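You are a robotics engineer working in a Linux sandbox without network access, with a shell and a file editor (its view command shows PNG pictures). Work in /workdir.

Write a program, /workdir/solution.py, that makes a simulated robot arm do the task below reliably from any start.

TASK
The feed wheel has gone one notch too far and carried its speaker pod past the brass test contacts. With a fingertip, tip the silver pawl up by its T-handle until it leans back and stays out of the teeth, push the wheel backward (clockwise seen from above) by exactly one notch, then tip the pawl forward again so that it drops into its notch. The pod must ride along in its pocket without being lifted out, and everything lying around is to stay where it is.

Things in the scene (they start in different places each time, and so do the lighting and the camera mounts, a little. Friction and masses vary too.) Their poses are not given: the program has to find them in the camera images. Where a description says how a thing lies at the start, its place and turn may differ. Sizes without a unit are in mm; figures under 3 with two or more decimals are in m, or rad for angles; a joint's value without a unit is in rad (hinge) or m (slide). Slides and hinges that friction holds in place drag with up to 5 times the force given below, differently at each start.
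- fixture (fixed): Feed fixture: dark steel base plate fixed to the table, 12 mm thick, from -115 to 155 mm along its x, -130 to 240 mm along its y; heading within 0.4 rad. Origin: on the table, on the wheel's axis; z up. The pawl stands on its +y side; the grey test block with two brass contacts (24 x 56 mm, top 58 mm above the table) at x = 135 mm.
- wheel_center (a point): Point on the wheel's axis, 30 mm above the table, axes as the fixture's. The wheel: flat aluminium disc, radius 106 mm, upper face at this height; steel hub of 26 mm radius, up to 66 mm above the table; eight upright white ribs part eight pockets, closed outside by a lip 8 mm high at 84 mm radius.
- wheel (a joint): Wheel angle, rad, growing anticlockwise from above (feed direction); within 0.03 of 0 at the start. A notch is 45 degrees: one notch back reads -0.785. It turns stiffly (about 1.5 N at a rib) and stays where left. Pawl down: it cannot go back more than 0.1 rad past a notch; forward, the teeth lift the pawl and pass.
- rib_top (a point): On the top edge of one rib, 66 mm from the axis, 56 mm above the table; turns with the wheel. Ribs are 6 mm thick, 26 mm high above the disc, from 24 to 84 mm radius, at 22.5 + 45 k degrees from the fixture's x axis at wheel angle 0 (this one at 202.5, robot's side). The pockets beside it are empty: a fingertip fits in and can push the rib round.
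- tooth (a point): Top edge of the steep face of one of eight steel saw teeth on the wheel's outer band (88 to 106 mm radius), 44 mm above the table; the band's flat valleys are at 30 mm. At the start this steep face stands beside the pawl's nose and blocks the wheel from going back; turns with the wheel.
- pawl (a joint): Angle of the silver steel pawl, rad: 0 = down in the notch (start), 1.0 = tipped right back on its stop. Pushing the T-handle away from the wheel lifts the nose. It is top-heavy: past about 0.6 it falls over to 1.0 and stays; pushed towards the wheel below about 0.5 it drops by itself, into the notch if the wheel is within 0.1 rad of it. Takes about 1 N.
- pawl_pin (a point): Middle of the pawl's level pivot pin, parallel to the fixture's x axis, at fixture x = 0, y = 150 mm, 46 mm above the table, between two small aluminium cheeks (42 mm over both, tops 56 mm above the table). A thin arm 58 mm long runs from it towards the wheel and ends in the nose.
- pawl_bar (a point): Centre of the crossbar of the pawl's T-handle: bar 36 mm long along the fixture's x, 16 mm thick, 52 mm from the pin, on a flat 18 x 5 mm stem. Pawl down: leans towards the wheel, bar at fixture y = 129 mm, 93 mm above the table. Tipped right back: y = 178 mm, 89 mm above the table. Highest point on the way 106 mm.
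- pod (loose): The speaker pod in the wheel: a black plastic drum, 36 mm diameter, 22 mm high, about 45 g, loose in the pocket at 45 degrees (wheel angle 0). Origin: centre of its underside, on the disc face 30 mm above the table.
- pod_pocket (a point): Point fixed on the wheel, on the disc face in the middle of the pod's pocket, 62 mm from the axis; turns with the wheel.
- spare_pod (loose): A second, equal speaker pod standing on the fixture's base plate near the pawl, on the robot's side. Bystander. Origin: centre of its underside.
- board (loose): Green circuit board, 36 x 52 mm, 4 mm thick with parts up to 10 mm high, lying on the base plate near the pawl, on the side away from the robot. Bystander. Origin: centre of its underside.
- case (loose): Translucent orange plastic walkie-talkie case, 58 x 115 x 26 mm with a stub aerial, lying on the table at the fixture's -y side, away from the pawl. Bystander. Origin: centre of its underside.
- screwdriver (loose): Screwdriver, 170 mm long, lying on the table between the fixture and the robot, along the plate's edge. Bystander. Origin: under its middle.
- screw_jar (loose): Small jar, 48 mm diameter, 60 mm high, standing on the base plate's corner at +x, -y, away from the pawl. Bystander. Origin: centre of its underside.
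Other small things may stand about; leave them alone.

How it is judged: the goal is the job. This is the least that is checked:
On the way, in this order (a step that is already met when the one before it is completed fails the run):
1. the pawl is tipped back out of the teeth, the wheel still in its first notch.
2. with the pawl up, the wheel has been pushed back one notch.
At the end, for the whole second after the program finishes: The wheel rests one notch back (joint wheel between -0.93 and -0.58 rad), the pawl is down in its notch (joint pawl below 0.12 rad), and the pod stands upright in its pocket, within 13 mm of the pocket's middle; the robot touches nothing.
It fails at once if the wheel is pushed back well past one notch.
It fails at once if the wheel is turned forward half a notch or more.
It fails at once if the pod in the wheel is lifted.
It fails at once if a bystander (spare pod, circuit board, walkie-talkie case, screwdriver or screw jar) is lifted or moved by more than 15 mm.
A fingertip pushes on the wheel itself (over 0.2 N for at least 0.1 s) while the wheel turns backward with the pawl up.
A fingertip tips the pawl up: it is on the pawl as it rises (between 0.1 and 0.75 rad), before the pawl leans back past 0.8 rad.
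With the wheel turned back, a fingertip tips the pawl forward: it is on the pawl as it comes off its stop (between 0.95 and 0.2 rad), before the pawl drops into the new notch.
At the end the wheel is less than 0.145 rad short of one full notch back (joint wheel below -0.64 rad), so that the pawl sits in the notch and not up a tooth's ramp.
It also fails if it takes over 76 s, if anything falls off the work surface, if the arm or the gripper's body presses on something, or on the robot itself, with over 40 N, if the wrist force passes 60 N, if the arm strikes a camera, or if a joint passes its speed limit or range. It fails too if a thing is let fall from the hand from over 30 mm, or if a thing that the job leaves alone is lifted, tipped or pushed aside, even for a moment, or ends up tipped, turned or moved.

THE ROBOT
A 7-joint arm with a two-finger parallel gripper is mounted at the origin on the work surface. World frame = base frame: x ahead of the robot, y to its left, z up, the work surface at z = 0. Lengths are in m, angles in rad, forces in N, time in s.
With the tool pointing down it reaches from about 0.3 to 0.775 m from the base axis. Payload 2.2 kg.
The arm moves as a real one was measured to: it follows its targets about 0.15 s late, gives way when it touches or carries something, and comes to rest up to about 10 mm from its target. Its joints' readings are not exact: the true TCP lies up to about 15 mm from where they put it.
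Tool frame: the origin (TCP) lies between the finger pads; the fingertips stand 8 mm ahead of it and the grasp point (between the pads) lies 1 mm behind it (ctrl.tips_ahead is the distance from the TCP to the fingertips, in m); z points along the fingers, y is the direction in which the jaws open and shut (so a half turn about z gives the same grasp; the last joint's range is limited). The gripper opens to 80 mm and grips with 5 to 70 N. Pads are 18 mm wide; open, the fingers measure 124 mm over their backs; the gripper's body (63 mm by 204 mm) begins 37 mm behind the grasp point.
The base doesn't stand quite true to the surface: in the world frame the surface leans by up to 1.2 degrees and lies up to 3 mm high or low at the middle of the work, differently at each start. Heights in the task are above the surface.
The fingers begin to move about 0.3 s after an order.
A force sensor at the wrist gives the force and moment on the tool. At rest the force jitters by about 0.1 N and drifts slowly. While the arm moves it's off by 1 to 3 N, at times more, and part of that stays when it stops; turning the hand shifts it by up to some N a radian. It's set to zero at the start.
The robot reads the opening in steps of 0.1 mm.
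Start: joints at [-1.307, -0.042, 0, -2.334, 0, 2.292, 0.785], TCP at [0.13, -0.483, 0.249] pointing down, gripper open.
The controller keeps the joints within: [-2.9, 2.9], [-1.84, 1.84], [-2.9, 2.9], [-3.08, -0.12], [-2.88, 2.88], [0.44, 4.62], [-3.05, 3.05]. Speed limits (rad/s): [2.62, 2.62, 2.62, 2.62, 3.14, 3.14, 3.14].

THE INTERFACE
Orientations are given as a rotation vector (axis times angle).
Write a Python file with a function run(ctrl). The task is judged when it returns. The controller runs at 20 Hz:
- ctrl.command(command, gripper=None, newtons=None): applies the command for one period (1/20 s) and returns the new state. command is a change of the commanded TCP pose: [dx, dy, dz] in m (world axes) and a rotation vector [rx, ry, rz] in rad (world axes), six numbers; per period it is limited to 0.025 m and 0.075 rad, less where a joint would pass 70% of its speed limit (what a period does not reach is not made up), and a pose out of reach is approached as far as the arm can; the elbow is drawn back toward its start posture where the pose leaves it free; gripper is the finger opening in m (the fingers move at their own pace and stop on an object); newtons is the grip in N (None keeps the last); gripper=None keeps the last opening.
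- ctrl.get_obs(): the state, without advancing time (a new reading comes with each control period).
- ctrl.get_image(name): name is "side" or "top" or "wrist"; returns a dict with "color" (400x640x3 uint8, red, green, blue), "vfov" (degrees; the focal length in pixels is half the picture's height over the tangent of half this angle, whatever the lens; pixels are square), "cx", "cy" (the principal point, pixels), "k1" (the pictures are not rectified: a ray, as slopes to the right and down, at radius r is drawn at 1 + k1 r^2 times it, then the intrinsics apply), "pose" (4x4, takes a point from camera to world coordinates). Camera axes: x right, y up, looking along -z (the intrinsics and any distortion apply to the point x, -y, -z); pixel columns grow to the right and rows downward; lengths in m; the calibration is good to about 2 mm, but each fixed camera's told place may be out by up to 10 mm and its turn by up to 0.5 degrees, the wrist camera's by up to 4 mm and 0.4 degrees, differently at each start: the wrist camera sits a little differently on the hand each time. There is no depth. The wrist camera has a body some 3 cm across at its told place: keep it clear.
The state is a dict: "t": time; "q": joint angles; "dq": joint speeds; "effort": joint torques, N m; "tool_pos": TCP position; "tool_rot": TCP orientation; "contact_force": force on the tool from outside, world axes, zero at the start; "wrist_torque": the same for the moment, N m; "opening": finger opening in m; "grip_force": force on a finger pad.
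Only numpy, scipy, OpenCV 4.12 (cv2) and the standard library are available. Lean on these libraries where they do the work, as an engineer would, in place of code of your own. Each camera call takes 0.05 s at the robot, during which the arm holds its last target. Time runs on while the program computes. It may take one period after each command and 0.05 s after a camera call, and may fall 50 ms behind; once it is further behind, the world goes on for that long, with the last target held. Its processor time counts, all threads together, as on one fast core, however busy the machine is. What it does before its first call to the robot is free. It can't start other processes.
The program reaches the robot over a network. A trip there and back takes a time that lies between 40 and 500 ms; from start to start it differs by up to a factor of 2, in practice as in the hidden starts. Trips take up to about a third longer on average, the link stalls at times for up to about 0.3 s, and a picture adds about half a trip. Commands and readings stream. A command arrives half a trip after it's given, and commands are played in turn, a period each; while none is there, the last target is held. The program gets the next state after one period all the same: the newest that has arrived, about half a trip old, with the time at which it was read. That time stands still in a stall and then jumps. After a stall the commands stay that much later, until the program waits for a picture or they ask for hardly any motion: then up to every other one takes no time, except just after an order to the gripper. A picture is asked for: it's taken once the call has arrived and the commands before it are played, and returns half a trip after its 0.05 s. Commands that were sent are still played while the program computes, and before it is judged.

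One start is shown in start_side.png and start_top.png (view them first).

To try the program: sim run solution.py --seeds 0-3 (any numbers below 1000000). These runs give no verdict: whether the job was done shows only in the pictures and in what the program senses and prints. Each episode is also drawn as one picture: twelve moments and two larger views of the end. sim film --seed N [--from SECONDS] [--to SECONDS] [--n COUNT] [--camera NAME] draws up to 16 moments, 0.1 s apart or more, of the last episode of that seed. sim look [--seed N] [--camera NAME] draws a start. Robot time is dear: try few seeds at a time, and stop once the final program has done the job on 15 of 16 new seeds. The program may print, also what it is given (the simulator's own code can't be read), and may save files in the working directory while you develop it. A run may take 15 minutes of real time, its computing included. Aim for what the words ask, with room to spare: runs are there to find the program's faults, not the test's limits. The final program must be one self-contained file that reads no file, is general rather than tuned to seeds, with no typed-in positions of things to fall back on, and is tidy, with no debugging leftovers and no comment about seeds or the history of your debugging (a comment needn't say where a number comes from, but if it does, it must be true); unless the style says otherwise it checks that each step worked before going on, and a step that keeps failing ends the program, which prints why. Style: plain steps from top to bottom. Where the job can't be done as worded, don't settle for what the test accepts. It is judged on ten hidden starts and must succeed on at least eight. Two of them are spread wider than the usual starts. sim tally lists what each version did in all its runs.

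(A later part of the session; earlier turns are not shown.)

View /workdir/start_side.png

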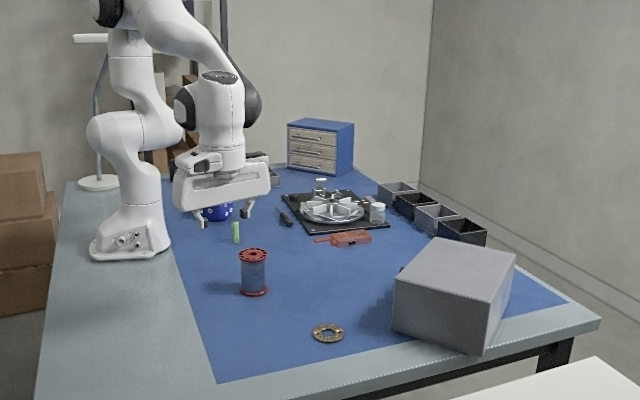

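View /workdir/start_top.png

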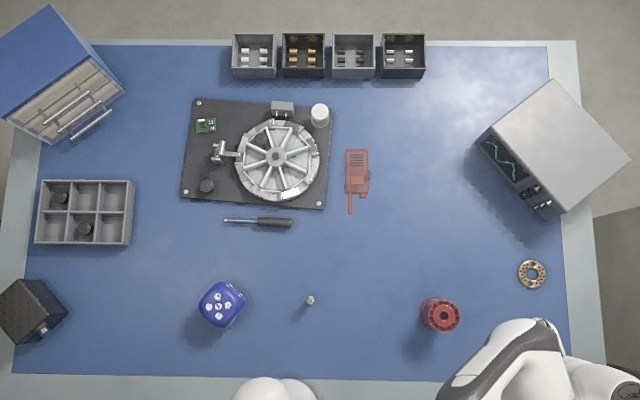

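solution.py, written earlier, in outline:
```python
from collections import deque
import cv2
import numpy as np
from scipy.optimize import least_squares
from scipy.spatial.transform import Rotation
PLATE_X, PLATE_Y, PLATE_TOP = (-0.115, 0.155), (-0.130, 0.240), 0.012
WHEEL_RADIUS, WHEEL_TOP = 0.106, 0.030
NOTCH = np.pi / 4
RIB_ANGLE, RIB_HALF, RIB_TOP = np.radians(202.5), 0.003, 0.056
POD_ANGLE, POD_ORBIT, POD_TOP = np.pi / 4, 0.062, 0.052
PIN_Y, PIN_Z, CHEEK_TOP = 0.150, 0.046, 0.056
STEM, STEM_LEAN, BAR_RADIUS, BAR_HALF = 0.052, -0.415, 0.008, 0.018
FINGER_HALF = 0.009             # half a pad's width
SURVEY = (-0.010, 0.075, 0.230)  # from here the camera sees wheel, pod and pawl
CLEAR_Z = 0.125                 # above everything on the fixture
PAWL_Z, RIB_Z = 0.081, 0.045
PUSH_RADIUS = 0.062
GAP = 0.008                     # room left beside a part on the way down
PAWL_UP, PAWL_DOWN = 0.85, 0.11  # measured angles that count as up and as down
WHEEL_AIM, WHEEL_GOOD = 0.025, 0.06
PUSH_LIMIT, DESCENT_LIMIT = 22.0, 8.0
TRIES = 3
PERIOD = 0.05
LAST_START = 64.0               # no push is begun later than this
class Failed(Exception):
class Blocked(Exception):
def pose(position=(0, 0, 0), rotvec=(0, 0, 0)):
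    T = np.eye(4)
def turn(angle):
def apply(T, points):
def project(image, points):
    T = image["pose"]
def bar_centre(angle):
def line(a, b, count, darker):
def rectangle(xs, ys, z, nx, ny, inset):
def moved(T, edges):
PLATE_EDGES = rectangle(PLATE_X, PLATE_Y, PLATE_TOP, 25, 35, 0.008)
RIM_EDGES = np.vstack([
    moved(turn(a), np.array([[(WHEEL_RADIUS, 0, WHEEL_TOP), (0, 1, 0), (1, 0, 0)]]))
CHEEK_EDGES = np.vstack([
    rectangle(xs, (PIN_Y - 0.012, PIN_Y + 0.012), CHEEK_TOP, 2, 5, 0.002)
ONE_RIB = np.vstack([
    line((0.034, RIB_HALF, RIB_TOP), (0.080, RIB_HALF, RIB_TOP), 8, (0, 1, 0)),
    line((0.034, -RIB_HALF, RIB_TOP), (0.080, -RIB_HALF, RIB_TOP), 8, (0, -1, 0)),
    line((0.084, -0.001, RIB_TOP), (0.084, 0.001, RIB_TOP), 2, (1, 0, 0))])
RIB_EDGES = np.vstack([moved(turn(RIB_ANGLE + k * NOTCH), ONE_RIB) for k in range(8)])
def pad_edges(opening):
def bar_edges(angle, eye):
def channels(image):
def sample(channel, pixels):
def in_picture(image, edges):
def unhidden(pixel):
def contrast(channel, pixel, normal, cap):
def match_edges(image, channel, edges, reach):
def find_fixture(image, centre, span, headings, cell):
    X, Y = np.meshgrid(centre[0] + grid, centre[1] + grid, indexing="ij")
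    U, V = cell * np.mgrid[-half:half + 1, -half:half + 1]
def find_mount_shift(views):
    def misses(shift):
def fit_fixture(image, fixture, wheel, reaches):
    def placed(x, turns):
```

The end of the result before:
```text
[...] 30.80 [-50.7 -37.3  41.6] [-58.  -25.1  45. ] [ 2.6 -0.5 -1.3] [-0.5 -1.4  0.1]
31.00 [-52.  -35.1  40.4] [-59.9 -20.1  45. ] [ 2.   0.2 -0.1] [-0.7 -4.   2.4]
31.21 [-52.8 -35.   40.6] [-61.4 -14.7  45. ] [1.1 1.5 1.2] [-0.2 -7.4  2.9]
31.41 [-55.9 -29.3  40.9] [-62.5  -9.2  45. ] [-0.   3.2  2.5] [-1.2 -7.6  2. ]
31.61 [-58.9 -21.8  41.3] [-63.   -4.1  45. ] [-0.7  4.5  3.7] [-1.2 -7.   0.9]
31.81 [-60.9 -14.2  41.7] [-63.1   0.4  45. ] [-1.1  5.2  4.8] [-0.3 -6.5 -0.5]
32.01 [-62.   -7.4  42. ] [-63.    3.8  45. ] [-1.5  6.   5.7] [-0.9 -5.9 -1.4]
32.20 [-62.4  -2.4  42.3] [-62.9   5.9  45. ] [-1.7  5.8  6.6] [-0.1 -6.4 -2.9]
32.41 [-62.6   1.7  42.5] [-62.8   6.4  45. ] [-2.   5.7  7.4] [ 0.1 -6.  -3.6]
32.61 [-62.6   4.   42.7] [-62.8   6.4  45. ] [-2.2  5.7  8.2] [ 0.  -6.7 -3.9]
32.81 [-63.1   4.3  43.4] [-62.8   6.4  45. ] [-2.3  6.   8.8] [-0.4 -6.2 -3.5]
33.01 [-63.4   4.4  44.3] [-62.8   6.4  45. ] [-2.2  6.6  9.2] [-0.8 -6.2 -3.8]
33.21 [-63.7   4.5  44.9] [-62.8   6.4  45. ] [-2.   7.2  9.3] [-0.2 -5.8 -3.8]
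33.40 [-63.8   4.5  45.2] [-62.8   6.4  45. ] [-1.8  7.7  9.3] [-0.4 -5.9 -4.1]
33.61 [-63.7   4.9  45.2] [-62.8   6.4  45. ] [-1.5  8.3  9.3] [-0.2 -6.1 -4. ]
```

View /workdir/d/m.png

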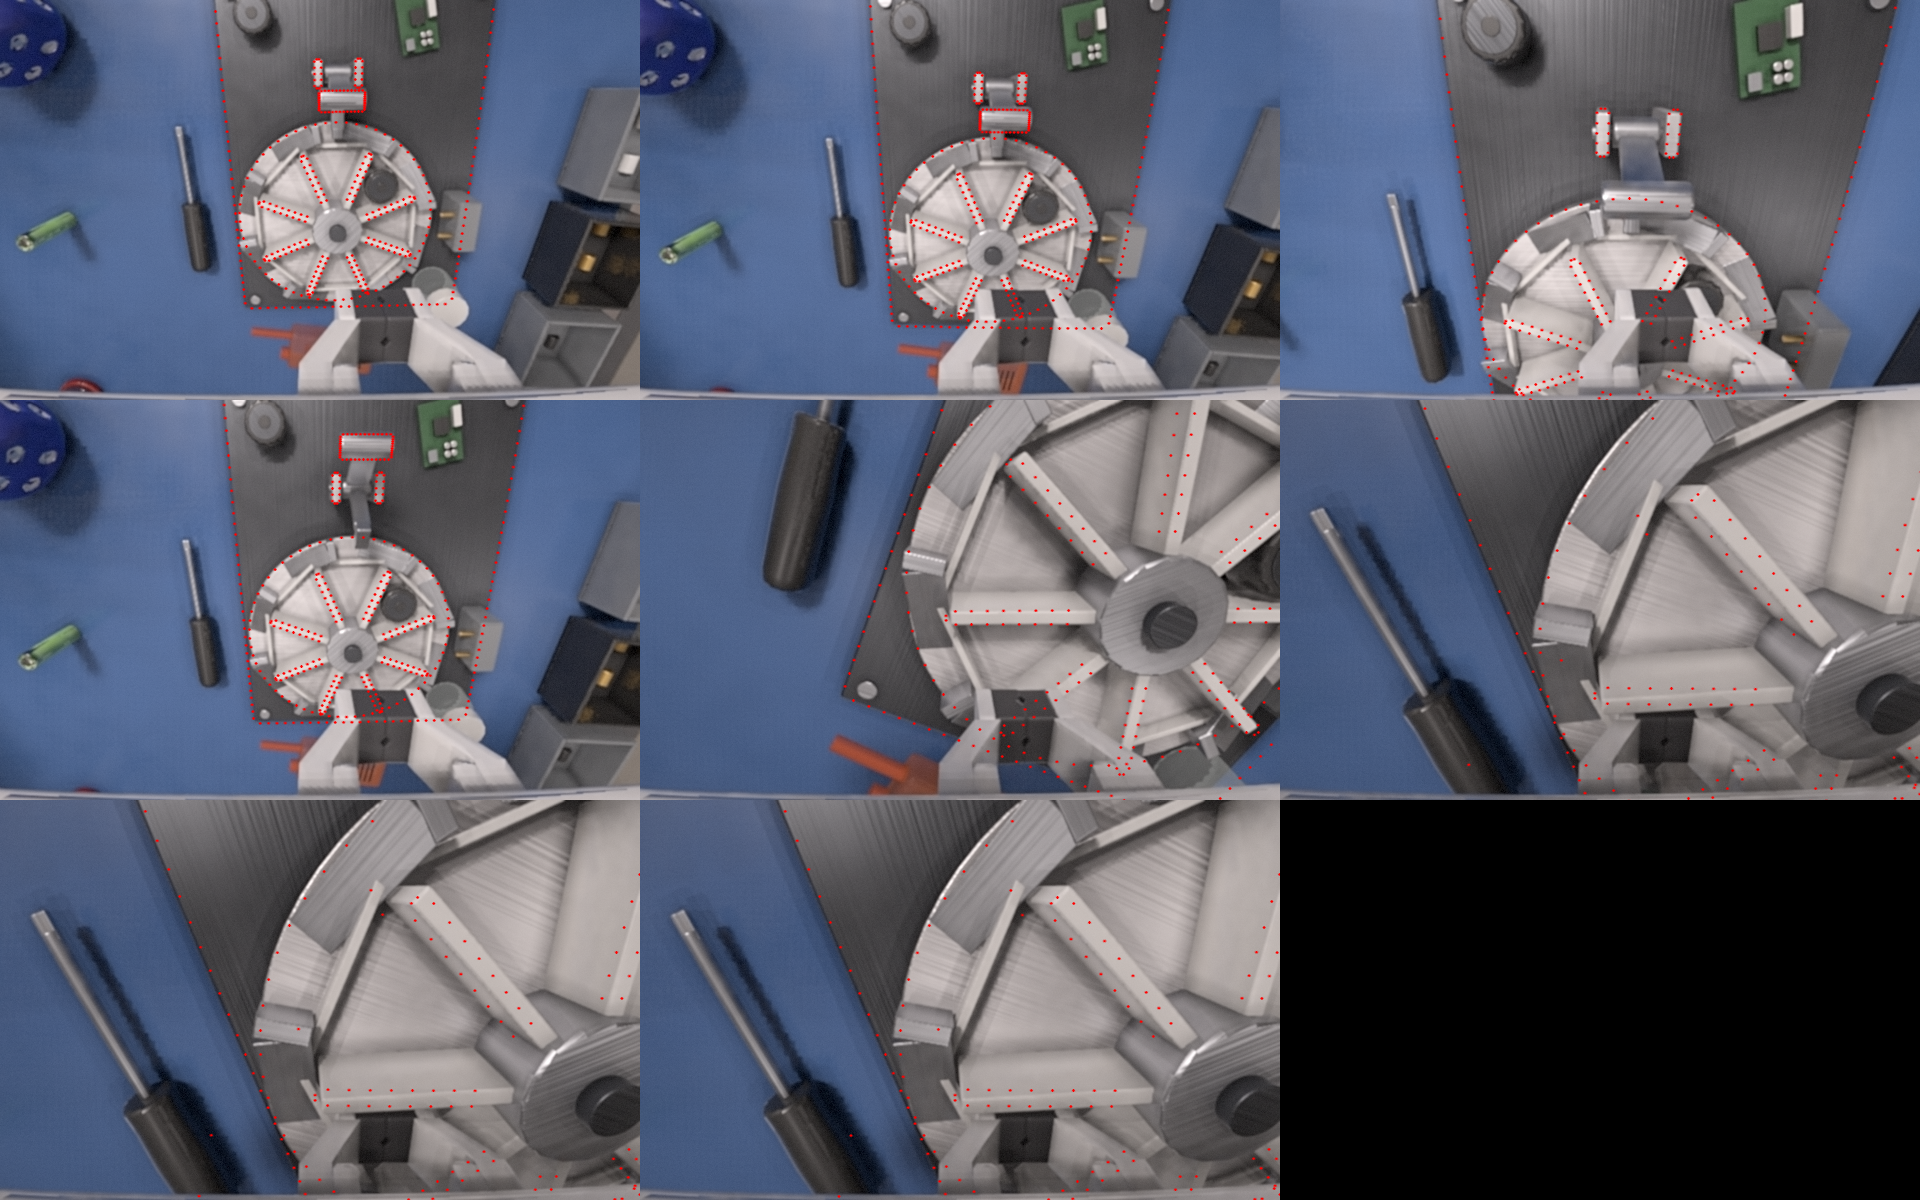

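```bash
cd /workdir; cat > fr.py <<'E'
import pickle
from solution import *
np.set_printoptions(precision=1,suppress=True,linewidth=200)
DH=[(0,.333,0),(0,0,-1),(0,.316,1),(.0825,0,1),(-.0825,.384,-1),(0,0,1),(.088,0,1)]
def fk(q):
    T=np.eye(4);Z=[];P=[]
    for (a,d,al),t in zip(DH,q):
        T=T@pose((a,0,0),(al*np.pi/2,0,0))@pose((0,0,d),(0,0,t));Z.append(T[:3,2]);P.append(T[:3,3])
    return T,np.array(Z),np.array(P)
def jac(o):
    T,Z,P=fk(o['q']); return np.vstack([np.cross(Z,o['tool_pos']-P).T,Z.T])
if __name__=='__main__':
  for f in ('274236','276875'):
    L=pickle.load(open('d/q%s.pkl'%f,'rb'))['L']; o=L[100][2]; T=fk(o['q'])[0]; print(apply(np.linalg.inv(T),o['tool_pos'])*1e3)
    for k in range(5,len(L)):
        p,r,o=L[k]
        if np.allclose(p,L[k-13][0]) and np.allclose(r,L[k-13][1]) and not (np.allclose(p,L[k-14][0]) and np.allclose(r,L[k-14][1])):
            e=np.r_[p-o['tool_pos'],(Rotation.from_rotvec(r)*Rotation.from_rotvec(o['tool_rot']).inv()).as_rotvec()]
            print('%.1f'%o['t'],np.linalg.pinv(jac(o))@e*1e3,'moved',(o['q']-L[k-20][2]['q'])*1e3)
E
python3 fr.py
```

```text
[ -0.   -0.  211.2]
4.8 [  3.   13.    0.5  25.1 -12.2 -33.7  -8.5] moved [180.5 160.9 -96.6 197.4 -68.1 -62.7 -51.9]
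8.2 [ -1.8   5.6   3.5  18.3  15.1 -31.7 -19.4] moved [  48.8   -0.   -50.1    1.5    6.7   -0.5 -365.5]
9.7 [ -2.3  -8.3   2.9  -6.1   4.2  10.8 -11.9] moved [ 17.7 125.2 -51.9 -16.    0.1 109.7 -32.6]
13.0 [ 0.8 -9.5  1.7 -6.6 11.5 11.1 12.4] moved [ 21.5  -0.  -22.1  -0.    6.7   0.  363.9]
16.4 [  2.2   5.6  -1.2  -3.7 -12.9  27.1  -9. ] moved [  -6.1   19.8   27.4  -11.9  -19.2   31.8 -325.3]
17.7 [ 0.3  4.   1.5 -4.7 -3.7 26.6 -7.6] moved [ 21.5   0.  -19.   -0.5   0.    1.3  -4.2]
18.7 [ -3.3   2.5   5.2  -6.1   6.9  26.8 -11.6] moved [ 28.2  -0.  -24.9  -0.    1.2   0.7  -0.5]
19.7 [ -3.5   1.2   5.4  -7.2   7.2  26.8 -12.4] moved [ 20.8   0.  -17.3  -0.3   9.4   0.7  -2.4]
20.7 [ -3.4   0.2   5.3  -8.    7.2  26.9 -11.7] moved [ 14.8   0.  -11.4  -0.5   6.5   0.6  -1.8]
21.7 [ -3.7   0.9   5.4  -6.8   7.3  26.  -12.9] moved [ 6.2 -0.  -9.4  0.   5.1  0.5 -5.8]
22.7 [ -3.7   1.6   5.5  -5.5   7.4  25.1 -13. ] moved [ 3.1  0.  -6.6 -0.   3.5  0.4 -5.9]
23.7 [ -3.7   2.4   5.6  -4.2   7.8  24.3 -13.1] moved [ 1.3 -0.  -4.9  0.   2.3  0.4 -5.1]
24.7 [ -3.8   3.2   5.8  -2.8   8.1  23.4 -13.4] moved [ 0.1  0.  -3.5 -0.   1.6  0.3 -4.5]
26.5 [ -8.2   8.3   9.5   6.1  16.8  16.9 -22.5] moved [-182.7    0.    -1.     2.5    5.8    2.8 -478.6]
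28.7 [ 3.9  4.2 -1.2 -5.   4.5 27.1 17.2] moved [ 97.4   2.8 -56.3 -73.3  36.5  80.7 530. ]
30.2 [  0.1  10.6  -0.4  23.1 -10.8 -31.2 -14.1] moved [ -25.3   45.9   62.5  182.7  -29.1  -98.9 -292.9]
[ -0.   -0.  211.2]
4.3 [  3.8  12.3  -0.4  24.4 -13.7 -32.8   2.6] moved [176.8 138.6 -92.7 171.9 -59.5 -56.6   2.1]
7.5 [ -2.    5.6   3.4  18.1  16.  -31.4 -19.8] moved [  50.9    0.   -52.1    1.4    2.6    0.  -322.8]
9.0 [ -3.1 -10.    3.8  -8.1   7.7  13.9 -14. ] moved [ 18.2 112.  -54.9 -36.9   0.  114.7 -34.2]
12.2 [  0.3 -11.1   1.9  -8.6  12.7  14.1  11.2] moved [ 17.5   0.  -17.9  -0.    5.1  -0.  323.3]
15.5 [  2.1   9.1  -1.5   3.5 -12.   21.3  -8.6] moved [  -3.8   22.9   21.5   -0.   -16.4   23.7 -277.8]
16.7 [-0.7  8.8  2.3  4.2 -1.1 20.  -9.3] moved [ 24.5   0.  -22.4  -0.   -0.    1.4  -3.4]
17.7 [ -3.6   8.6   5.4   5.    6.8  18.8 -12.6] moved [ 27.9  -0.  -24.9   0.    5.1   1.3  -2.1]
18.7 [ -3.6   8.7   5.4   5.9   7.   17.9 -12.7] moved [ 20.1  -0.  -16.9   0.    9.8   0.8  -3.3]
19.7 [ -3.5   9.1   5.4   6.9   7.   17.1 -12.1] moved [ 14.7  -0.  -11.5  -0.    6.9   0.5  -1.9]
20.7 [ -3.9   8.3   5.4   5.8   7.1  17.5 -13. ] moved [ 5.8  0.  -8.9  0.   5.2  0.1 -6.1]
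21.7 [ -3.9   7.6   5.5   4.9   7.2  17.9 -13.1] moved [ 3.  -0.  -6.5  0.   3.8 -0.  -6. ]
22.7 [ -3.9   7.    5.7   3.9   7.6  18.3 -13.2] moved [ 1.1 -0.  -4.7 -0.   2.3 -0.  -5.1]
23.7 [ -4.1   6.4   5.9   3.    7.9  18.7 -13.5] moved [ 0.1 -0.  -3.5 -0.   1.6  0.  -4.4]
25.5 [ -7.  -20.1   9.  -24.8  16.1  27.5 -23. ] moved [-211.4  -74.1  -13.  -123.5    6.1   47.4 -559.4]
27.6 [ 3.6  4.9 -0.8 -4.6  5.6 26.9 17.9] moved [110.4  12.2 -51.3 -58.5  33.4  76.4 600.3]
29.2 [ -1.3  16.2   0.2  23.  -11.7 -29.5 -20.2] moved [ -43.6   45.1   50.3  191.5  -16.4 -105.7 -325.6]
```

```bash
cd /workdir; cat > fr2.py <<'E'
from fr import *
def plot(series,name):
    H=230;I=np.full((H*len(series),1900,3),255,np.uint8)
    for i,(ss,sc) in enumerate(series):
        cv2.line(I,(0,H*i+H//2),(1900,H*i+H//2),(200,200,200))
        for s,c in zip(ss,((0,0,255),(255,0,0),(0,150,0))):
            cv2.polylines(I,[np.c_[np.linspace(0,1899,len(s)),H*i+H/2-np.clip(s/sc,-1,1)*H/2].astype(np.int32)],False,c,1,cv2.LINE_AA)
    cv2.imwrite(name,I)
def qc(p,r,o):
    q=o['q'].copy()
    for _ in range(3):
        T,Z,P=fk(q); tp=apply(T,(0,0,.2112)); Rt=Rotation.from_matrix(T[:3,:3])*OFF
        J=np.vstack([np.cross(Z,tp-P).T,Z.T]); q+=np.linalg.pinv(J)@np.r_[p-tp,(r*Rt.inv()).as_rotvec()]
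    return q
if __name__=='__main__':
  for f in ('274236','276875'):
    L=pickle.load(open('d/q%s.pkl'%f,'rb'))['L']; o=L[0][2]; OFF=Rotation.from_matrix(fk(o['q'])[0][:3,:3]).inv()*Rotation.from_rotvec(o['tool_rot'])
    dq=np.array([o['dq'] for _,_,o in L]); ddq=np.gradient(dq,.05,axis=0)
    for n in (2,3,4,5,6,7):
        E=np.array([qc(L[max(k-n,0)][0],Rotation.from_rotvec(L[max(k-n,0)][1]),L[k][2])-L[k][2]['q'] for k in range(len(L))])
        print(n,end=' ')
        for j in range(7):
            m=abs(dq[:,j])>.01; A=np.c_[np.sign(dq[m,j]),dq[m,j],ddq[m,j],np.ones(m.sum())]
            s=least_squares(lambda x:A@x-E[m,j],np.zeros(4),loss='soft_l1',f_scale=.003); print(np.round(s.x*1e3),np.round(np.median(abs(s.fun))*1e3,1),end='|')
        print()
        if n==5: plot([((E[:,j],dq[:,j]*.2),.05) for j in range(7)],'d/z.png')
E
python3 fr2.py
```

View /workdir/d/z.png

```text
2 [  2. 210.  30.  -9.] 7.7|[ 10. 302.  28.  -6.] 2.8|[  2. 191.   1.  11.] 6.2|[ 11. 284.  26.   8.] 5.2|[ 12. 302.   9.  -2.] 3.7|[ 37. 159.  19.  -4.] 4.1|[ 18. 266.  29.  -1.] 8.6|
3 [  2. 171.  22.  -8.] 5.8|[ 11. 255.  20.  -6.] 3.2|[  2. 129.  -0.  10.] 5.4|[  9. 244.  15.   6.] 4.6|[ 12. 251.   4.  -2.] 3.7|[ 35. 142.  15.  -5.] 3.0|[ 16. 221.  19.  -1.] 6.5|
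4 [  2. 130.  14.  -7.] 4.4|[ 11. 207.  12.  -7.] 3.4|[ 2. 73. -1.  8.] 4.1|[  7. 205.   7.   5.] 4.7|[ 11. 198.   1.  -2.] 3.2|[ 34. 121.  11.  -6.] 2.3|[ 16. 175.   9.  -1.] 5.2|
5 [ 2. 88.  8. -6.] 3.1|[ 12. 158.   7.  -7.] 3.8|[ 1. 36. -2.  6.] 3.9|[  5. 163.  -0.   3.] 4.5|[ 11. 145.  -2.  -2.] 3.0|[34. 88.  6. -6.] 2.5|[ 15. 127.   2.  -1.] 4.7|
6 [ 2. 46.  3. -5.] 2.0|[ 11. 110.   3.  -7.] 3.7|[-0. 15. -1.  3.] 3.1|[  4. 116.  -6.   3.] 4.1|[11. 93. -3. -2.] 2.6|[34. 40.  1. -6.] 2.4|[15. 76. -4. -1.] 4.6|
7 [ 2.  3. -0. -3.] 2.2|[11. 63. -0. -6.] 3.6|[ -2. -11.   0.   1.] 3.0|[ 3. 66. -9.  2.] 4.1|[10. 42. -3. -2.] 2.4|[ 34. -14.  -2.  -6.] 2.9|[16. 25. -6. -1.] 4.9|
2 [  4. 156.  30. -10.] 6.4|[ 14. 239.  21.  -7.] 4.0|[  1. 146.  -6.   9.] 4.6|[ 19. 219.  17.   4.] 7.0|[ 11. 276.   8.  -1.] 3.3|[ 38. 123.  16.  -7.] 5.7|[ 15. 224.  19.   4.] 6.7|
3 [  3. 117.  19.  -9.] 4.7|[ 14. 192.  14.  -7.] 4.4|[ 2. 89. -4.  8.] 3.3|[ 17. 179.   8.   3.] 6.8|[ 10. 225.   4.  -1.] 3.5|[ 37. 110.  13.  -7.] 5.4|[ 15. 177.  10.   3.] 6.3|
4 [ 3. 77. 11. -7.] 3.0|[ 15. 143.   8.  -8.] 4.9|[ 1. 47. -2.  6.] 2.3|[ 15. 137.   1.   2.] 6.9|[ 10. 173.   2.  -1.] 3.3|[36. 79.  9. -7.] 5.2|[ 14. 129.   3.   3.] 6.1|
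5 [ 3. 37.  4. -6.] 2.6|[15. 95.  3. -8.] 4.8|[ 0. 13. -1.  4.] 2.4|[14. 91. -5.  1.] 7.4|[ 10. 120.   1.  -1.] 3.2|[36. 44.  8. -7.] 5.1|[14. 79. -3.  3.] 6.1|
6 [ 4. -6. -0. -4.] 3.0|[14. 48. -1. -8.] 4.9|[ -1. -25.   3.   1.] 3.1|[13. 44. -9.  0.] 7.2|[10. 69.  0. -1.] 2.7|[ 37. -18.   5.  -8.] 4.7|[15. 28. -6.  3.] 6.4|
7 [  4. -49.  -3.  -3.] 3.2|[14. -0. -2. -8.] 4.8|[ -0. -70.   7.  -1.] 3.8|[12. -5. -9. -1.] 7.1|[ 9. 22.  0. -1.] 2.5|[ 37. -75.   5.  -8.] 4.9|[ 15. -23.  -7.   3.] 6.6|
```

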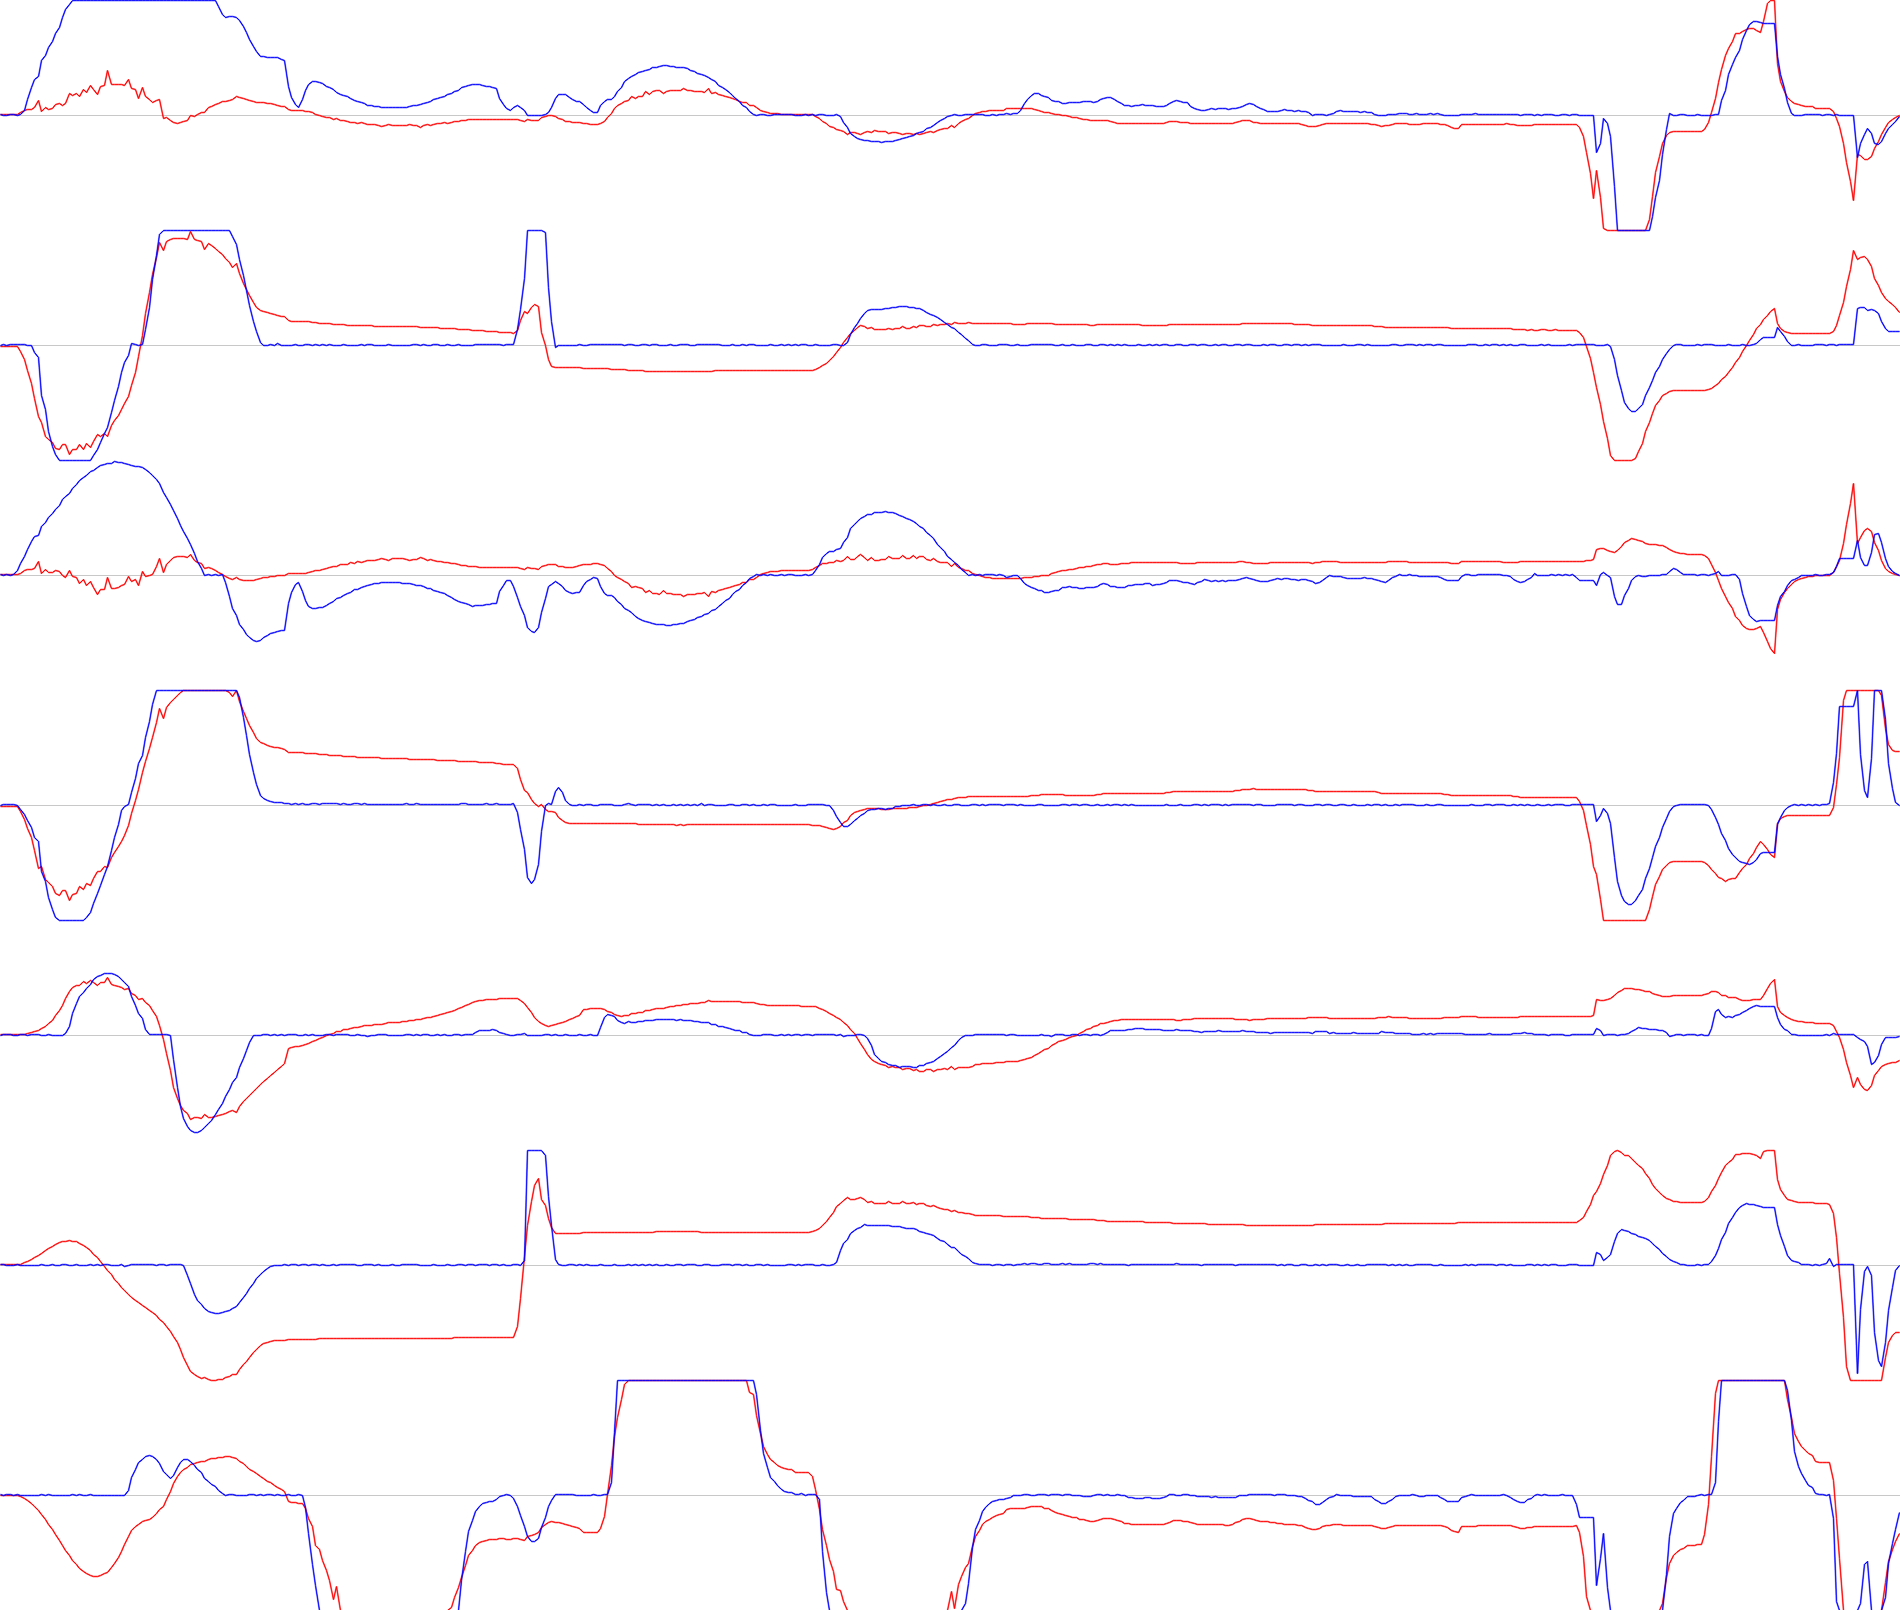

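```bash
cd /workdir; cat > fr3.py <<'E'
import fr2
from fr2 import *
np.set_printoptions(precision=2,suppress=True,linewidth=200)
Kq=np.diag([40,30,50,25,35,25,10.]);Kx=np.diag([750,750,750,15,15,15.])
for f,n in (('274236',7),('276875',6)):
    L=pickle.load(open('d/q%s.pkl'%f,'rb'))['L']; o=L[0][2]; fr2.OFF=Rotation.from_matrix(fk(o['q'])[0][:3,:3]).inv()*Rotation.from_rotvec(o['tool_rot'])
    dq=np.array([o['dq'] for _,_,o in L])
    E=np.array([qc(L[max(k-n,0)][0],Rotation.from_rotvec(L[max(k-n,0)][1]),L[k][2])-L[k][2]['q'] for k in range(len(L))])
    Tq=np.array([(jac(o).T@Kx@jac(o)+Kq)@e for (_,_,o),e in zip(L,E)])
    for k in range(14,len(L)):
        p,r,o=L[k]
        if np.allclose(p,L[k-13][0]) and np.allclose(r,L[k-13][1]) and not (np.allclose(p,L[k-14][0]) and np.allclose(r,L[k-14][1])):
            last=[np.sign(dq[:k,j][abs(dq[:k,j])>.008][-1]) for j in range(7)]
            print('%.1f'%o['t'],Tq[k],np.array(last))
    plot([((Tq[:,j],dq[:,j]*5),2.5) for j in range(7)],'d/z.png')
E
python3 fr3.py
```

View /workdir/d/z.png

```text
4.8 [ 0.47  0.14  0.37  1.06 -0.65 -0.86 -0.36] [ 1.  1. -1.  1. -1. -1. -1.]
8.2 [ 1.09 -0.4   1.38  0.79  0.77 -0.96 -0.36] [ 1.  1. -1.  1.  1. -1. -1.]
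9.7 [ 0.44 -1.94  0.75  1.33  0.14  0.82 -0.27] [ 1.  1. -1.  1.  1.  1. -1.]
13.0 [ 0.95 -2.25  1.04  1.52  0.88  0.87  0.39] [ 1.  1. -1.  1.  1.  1.  1.]
16.4 [ 0.37  0.45  0.15  0.54 -0.77  1.28 -0.39] [-1.  1.  1. -1. -1.  1. -1.]
17.7 [ 0.69  0.26  0.76  0.56 -0.23  1.26 -0.26] [ 1.  1. -1. -1. -1.  1. -1.]
18.7 [ 0.85  0.13  1.33  0.5   0.31  1.24 -0.24] [ 1.  1. -1. -1. -1.  1. -1.]
19.7 [ 0.84 -0.01  1.34  0.48  0.31  1.23 -0.26] [ 1.  1. -1. -1.  1.  1. -1.]
20.7 [ 0.82 -0.13  1.31  0.48  0.32  1.21 -0.24] [ 1.  1. -1. -1.  1.  1. -1.]
21.7 [ 0.76 -0.16  1.27  0.61  0.31  1.23 -0.27] [ 1.  1. -1. -1.  1.  1. -1.]
22.7 [ 0.77 -0.2   1.28  0.75  0.31  1.25 -0.27] [ 1.  1. -1. -1.  1.  1. -1.]
23.7 [ 0.82 -0.2   1.35  0.87  0.33  1.27 -0.27] [ 1.  1. -1. -1.  1.  1. -1.]
24.7 [ 0.83 -0.22  1.36  1.    0.35  1.29 -0.27] [ 1.  1. -1. -1.  1.  1. -1.]
26.5 [ 0.77 -0.24  1.7   1.76  0.7   1.34 -0.38] [-1.  1.  1.  1.  1.  1. -1.]
28.7 [0.39 0.14 0.23 0.57 0.43 1.21 0.45] [ 1.  1. -1. -1.  1.  1.  1.]
30.2 [ 0.05  0.35 -0.06  0.95 -0.74 -0.76 -0.48] [-1.  1.  1.  1. -1. -1. -1.]
4.3 [ 0.26  0.07  0.09  1.09 -0.63 -0.82 -0.09] [ 1.  1. -1.  1. -1. -1.  1.]
7.5 [ 1.04 -0.36  1.33  0.76  0.8  -0.97 -0.35] [ 1.  1. -1.  1.  1. -1. -1.]
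9.0 [ 0.57 -2.16  0.97  1.44  0.33  0.97 -0.29] [ 1.  1. -1.  1.  1.  1. -1.]
12.2 [ 0.84 -2.43  0.97  1.58  0.92  1.    0.38] [ 1.  1. -1.  1.  1.  1.  1.]
15.5 [ 0.25  0.3   0.03  1.22 -0.72  1.33 -0.36] [-1.  1.  1. -1. -1.  1. -1.]
16.7 [ 0.67  0.15  0.85  1.37 -0.1   1.35 -0.27] [ 1.  1. -1. -1. -1.  1. -1.]
17.7 [ 0.82 -0.01  1.32  1.53  0.29  1.36 -0.26] [ 1.  1. -1. -1.  1.  1. -1.]
18.7 [ 0.81 -0.11  1.32  1.66  0.3   1.37 -0.26] [ 1.  1. -1. -1.  1.  1. -1.]
19.7 [ 0.81 -0.17  1.31  1.79  0.3   1.39 -0.25] [ 1.  1. -1. -1.  1.  1. -1.]
20.7 [ 0.72 -0.21  1.23  1.72  0.29  1.37 -0.26] [ 1.  1. -1. -1.  1.  1. -1.]
21.7 [ 0.72 -0.22  1.23  1.63  0.3   1.35 -0.26] [ 1.  1. -1. -1.  1.  1. -1.]
22.7 [ 0.78 -0.22  1.31  1.54  0.32  1.33 -0.27] [ 1.  1. -1. -1.  1.  1. -1.]
23.7 [ 0.77 -0.21  1.32  1.44  0.34  1.3  -0.27] [ 1.  1. -1. -1.  1.  1. -1.]
25.5 [ 0.92 -2.26  1.8   0.13  0.67  0.97 -0.42] [-1. -1.  1. -1.  1.  1. -1.]
27.6 [0.38 0.21 0.26 0.54 0.5  1.18 0.48] [ 1.  1. -1. -1.  1.  1.  1.]
29.2 [-0.09  2.   -0.12 -0.22 -0.87 -1.08 -0.63] [-1.  1.  1.  1. -1. -1. -1.]
```

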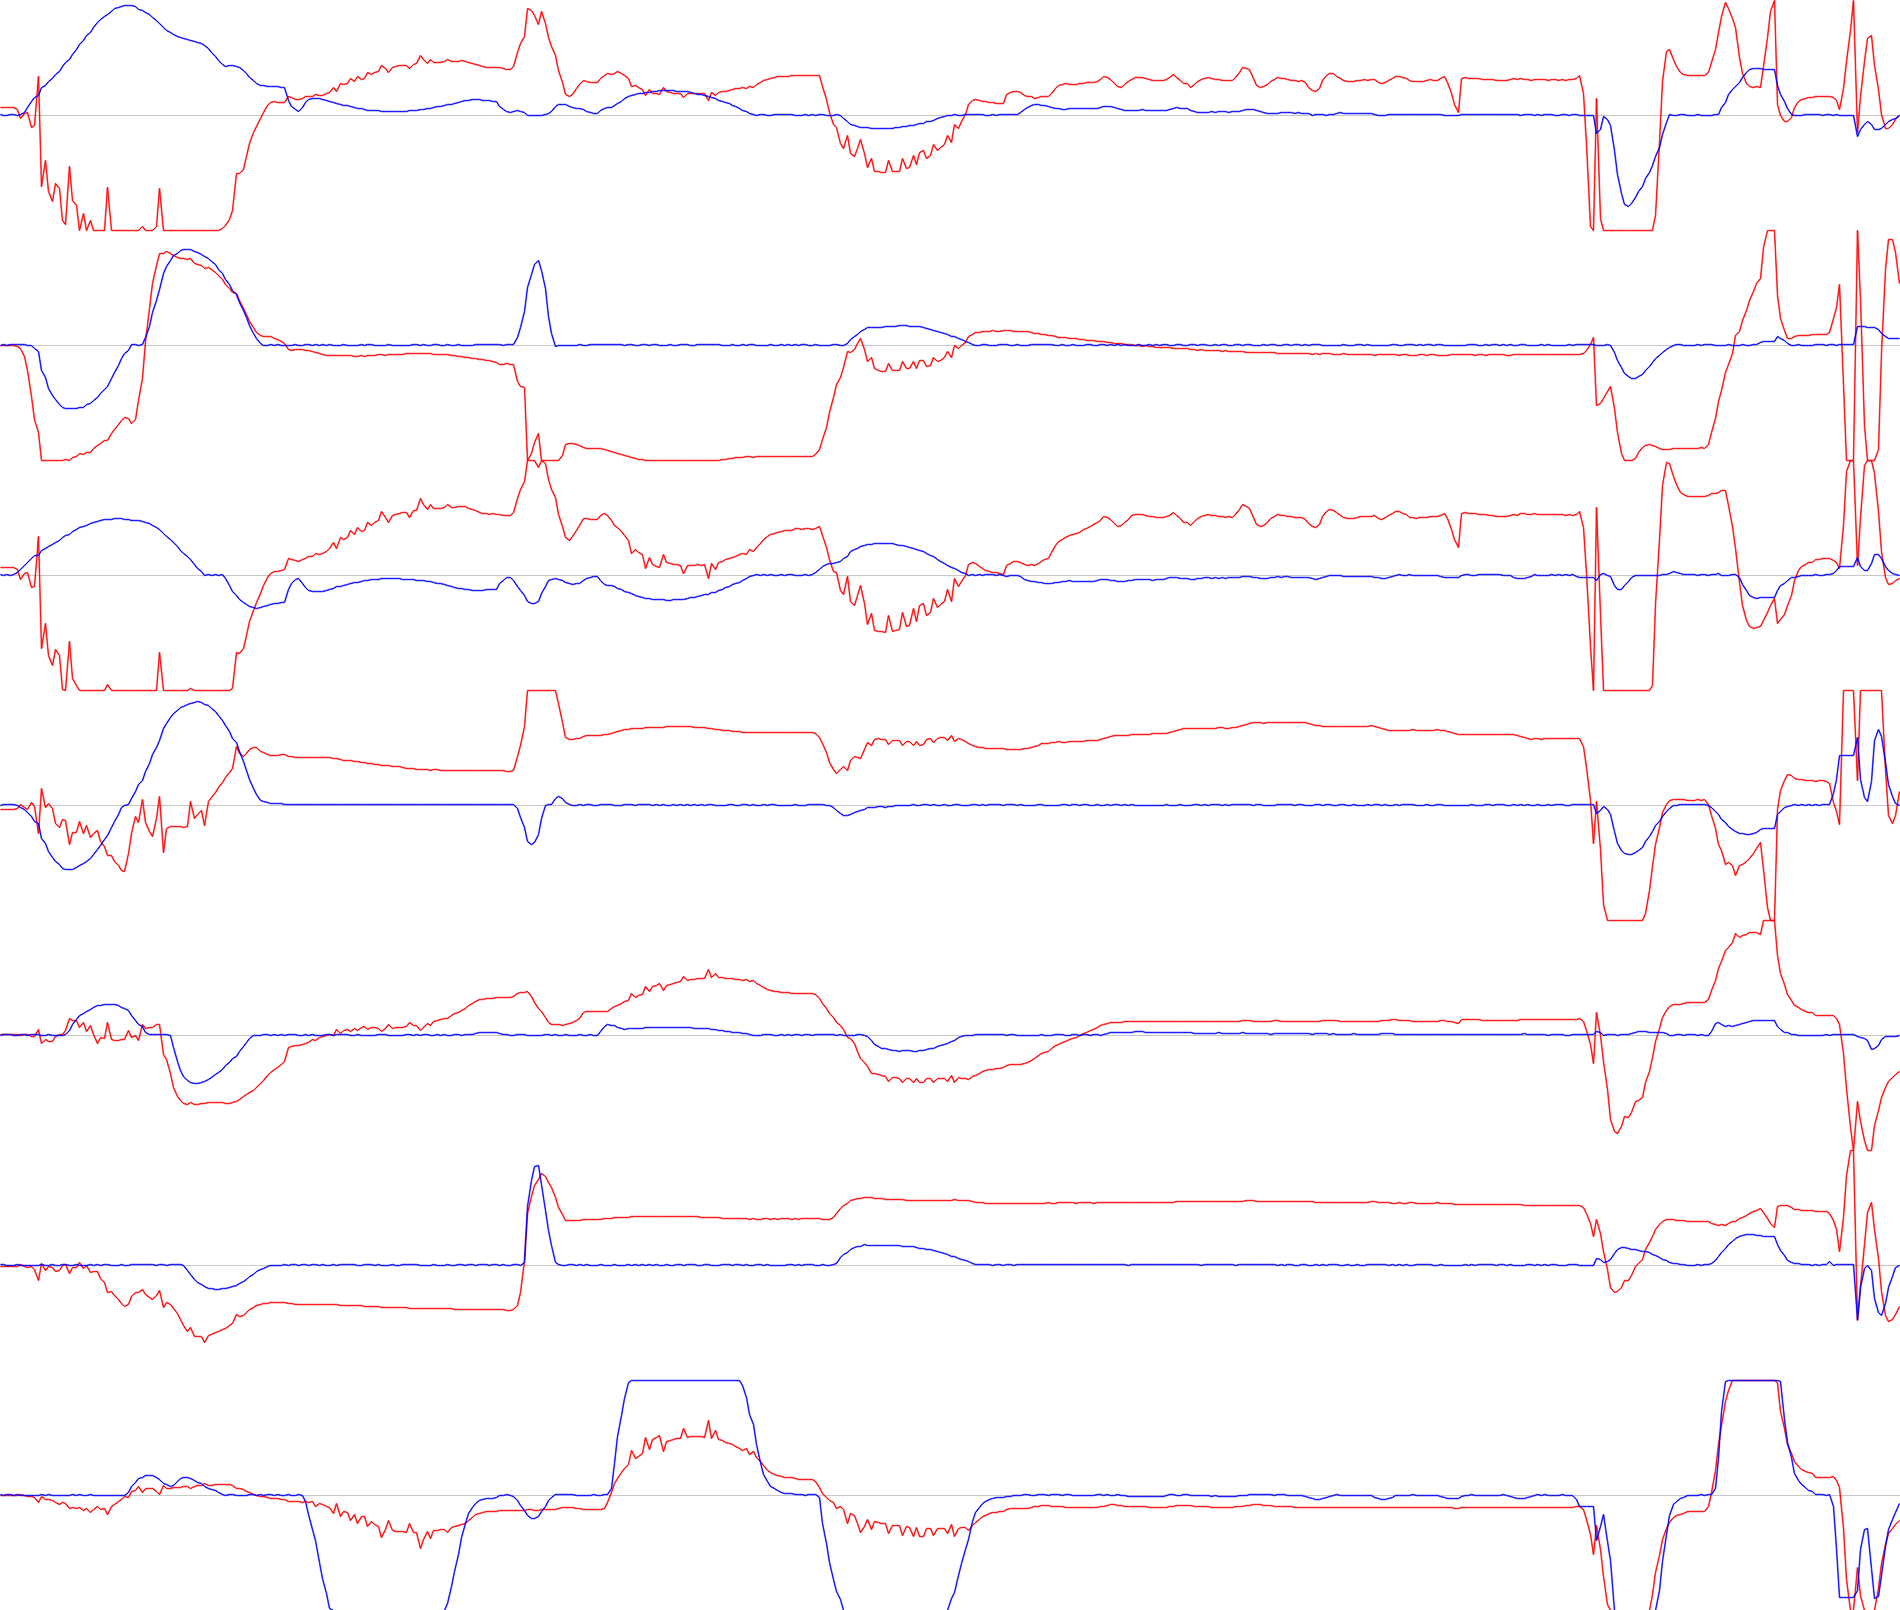

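```bash
cd /workdir; cat > fr4.py <<'E'
from fr import *
Kq=np.diag([40,30,50,25,35,25,10.]);Kx=np.diag([750,750,750,15,15,15.])
L=pickle.load(open('d/r276875.pkl','rb'))['L']
o=[o for o,_,_ in L if o['t']>16.4][0]; J=jac(o); C=J@np.linalg.inv(J.T@Kx@J+Kq)
print(C*1e3); print(np.linalg.pinv(J)[:,:3]*10)
for o,t,tr in L[::4]:
    if 11<o['t']<20: print('%.1f'%o['t'],np.round(o['dq']*1e3))
E
python3 fr4.py
```

```text
[[ -0.3   1.2  -0.2   2.2  -0.1   0.7  -0.3]
 [  1.1   0.3   0.9   0.6   0.2   0.2   1. ]
 [  0.   -2.2   0.   -0.3   0.   -1.   -0. ]
 [ -4.   -0.4   3.7  -1.4  11.4   5.1  -6. ]
 [ -0.9   2.1   1.1   4.8   3.2 -16.7  -2.2]
 [  1.3  -0.    0.4  -0.1  -8.    0.2 -35. ]]
[[ -3.2  13.9  -0.7]
 [ 21.3   5.5 -21.4]
 [ -0.7   2.8   1. ]
 [ 37.3   9.6  -2. ]
 [  0.8  -2.1   1.4]
 [-15.9  -4.5 -19.5]
 [ -5.1  18.   -1.2]]
11.0 [ 19.   0. -18.  -8.   0.   0.   1.]
11.2 [ 18.   0. -17.  -6.  -0.  -1.   1.]
11.7 [ 6. -1. -6.  1. -0. -1.  1.]
11.9 [ 4.  1. -4. -4.  1. -0.  1.]
12.1 [ 13.   1. -11. -39.   0.  -0.   0.]
12.3 [ 16.  39. -10. -67.  -0. 107.   1.]
12.5 [ 13. 139. -10.  -0.   1. 144.  -1.]
12.7 [ 11. 109. -10.  -2.  -0. 121.  -0.]
12.9 [11. 49. -8. 30. -0. 30. -1.]
13.1 [10.  5. -7. 24. -0.  1.  1.]
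13.3 [10. 13. -8. 19. -1.  0. -1.]
13.5 [ 9. 22. -8. 17.  2. -1.  0.]
13.7 [ 9. 22. -8. 14.  0.  2.  0.]
13.9 [ 8. 14. -7.  8.  2.  0. -0.]
14.1 [ 7.  7. -5.  5.  1.  1. -1.]
14.3 [ 7.  3. -5.  4.  3.  1. -1.]
14.5 [11. -0. -3.  0.  5.  0.  0.]
14.7 [32.  2. -0.  2.  3. -0. 21.]
14.9 [47.  2. -1.  3.  0. -0. 45.]
15.1 [40.  2. -8. 17. -1. -2. 44.]
15.3 [69.  1.  1.  9.  1. -1. 66.]
15.5 [77. 11.  0.  6.  0.  1. 73.]
15.7 [60. 18. -0. 12.  1. -0. 60.]
15.9 [52. 11. -0. 12. -0. -0. 53.]
16.1 [39.  8.  1. 11. -1.  1. 41.]
16.3 [18.  3. -1.  5.  1.  0. 17.]
16.5 [ 0.  0. -0.  0.  1.  1. -0.]
16.7 [-0. -0.  0. -0. -1.  1. -0.]
16.9 [ 1.  1. -0. 54. -1. -1.  1.]
17.1 [   6. -184.    0.   26.    5. -121.    2.]
17.3 [   8. -175.   -0.   -1.   10. -185.   -1.]
17.5 [  1.  -4.  -9. -59.  -1.  -0.  -1.]
17.7 [ 1. -1. -3. -8. -0.  0. -1.]
17.9 [ 3. -6. -3. -9.  1. -0.  1.]
18.1 [  6. -33.  -2. -26.   2.   2.  -1.]
18.3 [  5. -37.  -3. -31.   2.   0.  -1.]
18.5 [  4. -31.  -3. -24.   2.   0.  -0.]
18.7 [  2. -13.  -1. -13.   1.   1.   0.]
18.9 [  3. -14.  -2. -10.   1.   0.   0.]
19.1 [  3. -11.  -3.  -8.   1.  -1.   1.]
19.3 [ 3. -7. -2. -3.  2. -0. -1.]
19.5 [  1. -36. -29.   0.   1. -21.   1.]
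19.7 [ -28. -311. -147.   -1.    1. -291.  -95.]
19.9 [-157. -451.  -99.   -5.   22. -432. -250.]
```

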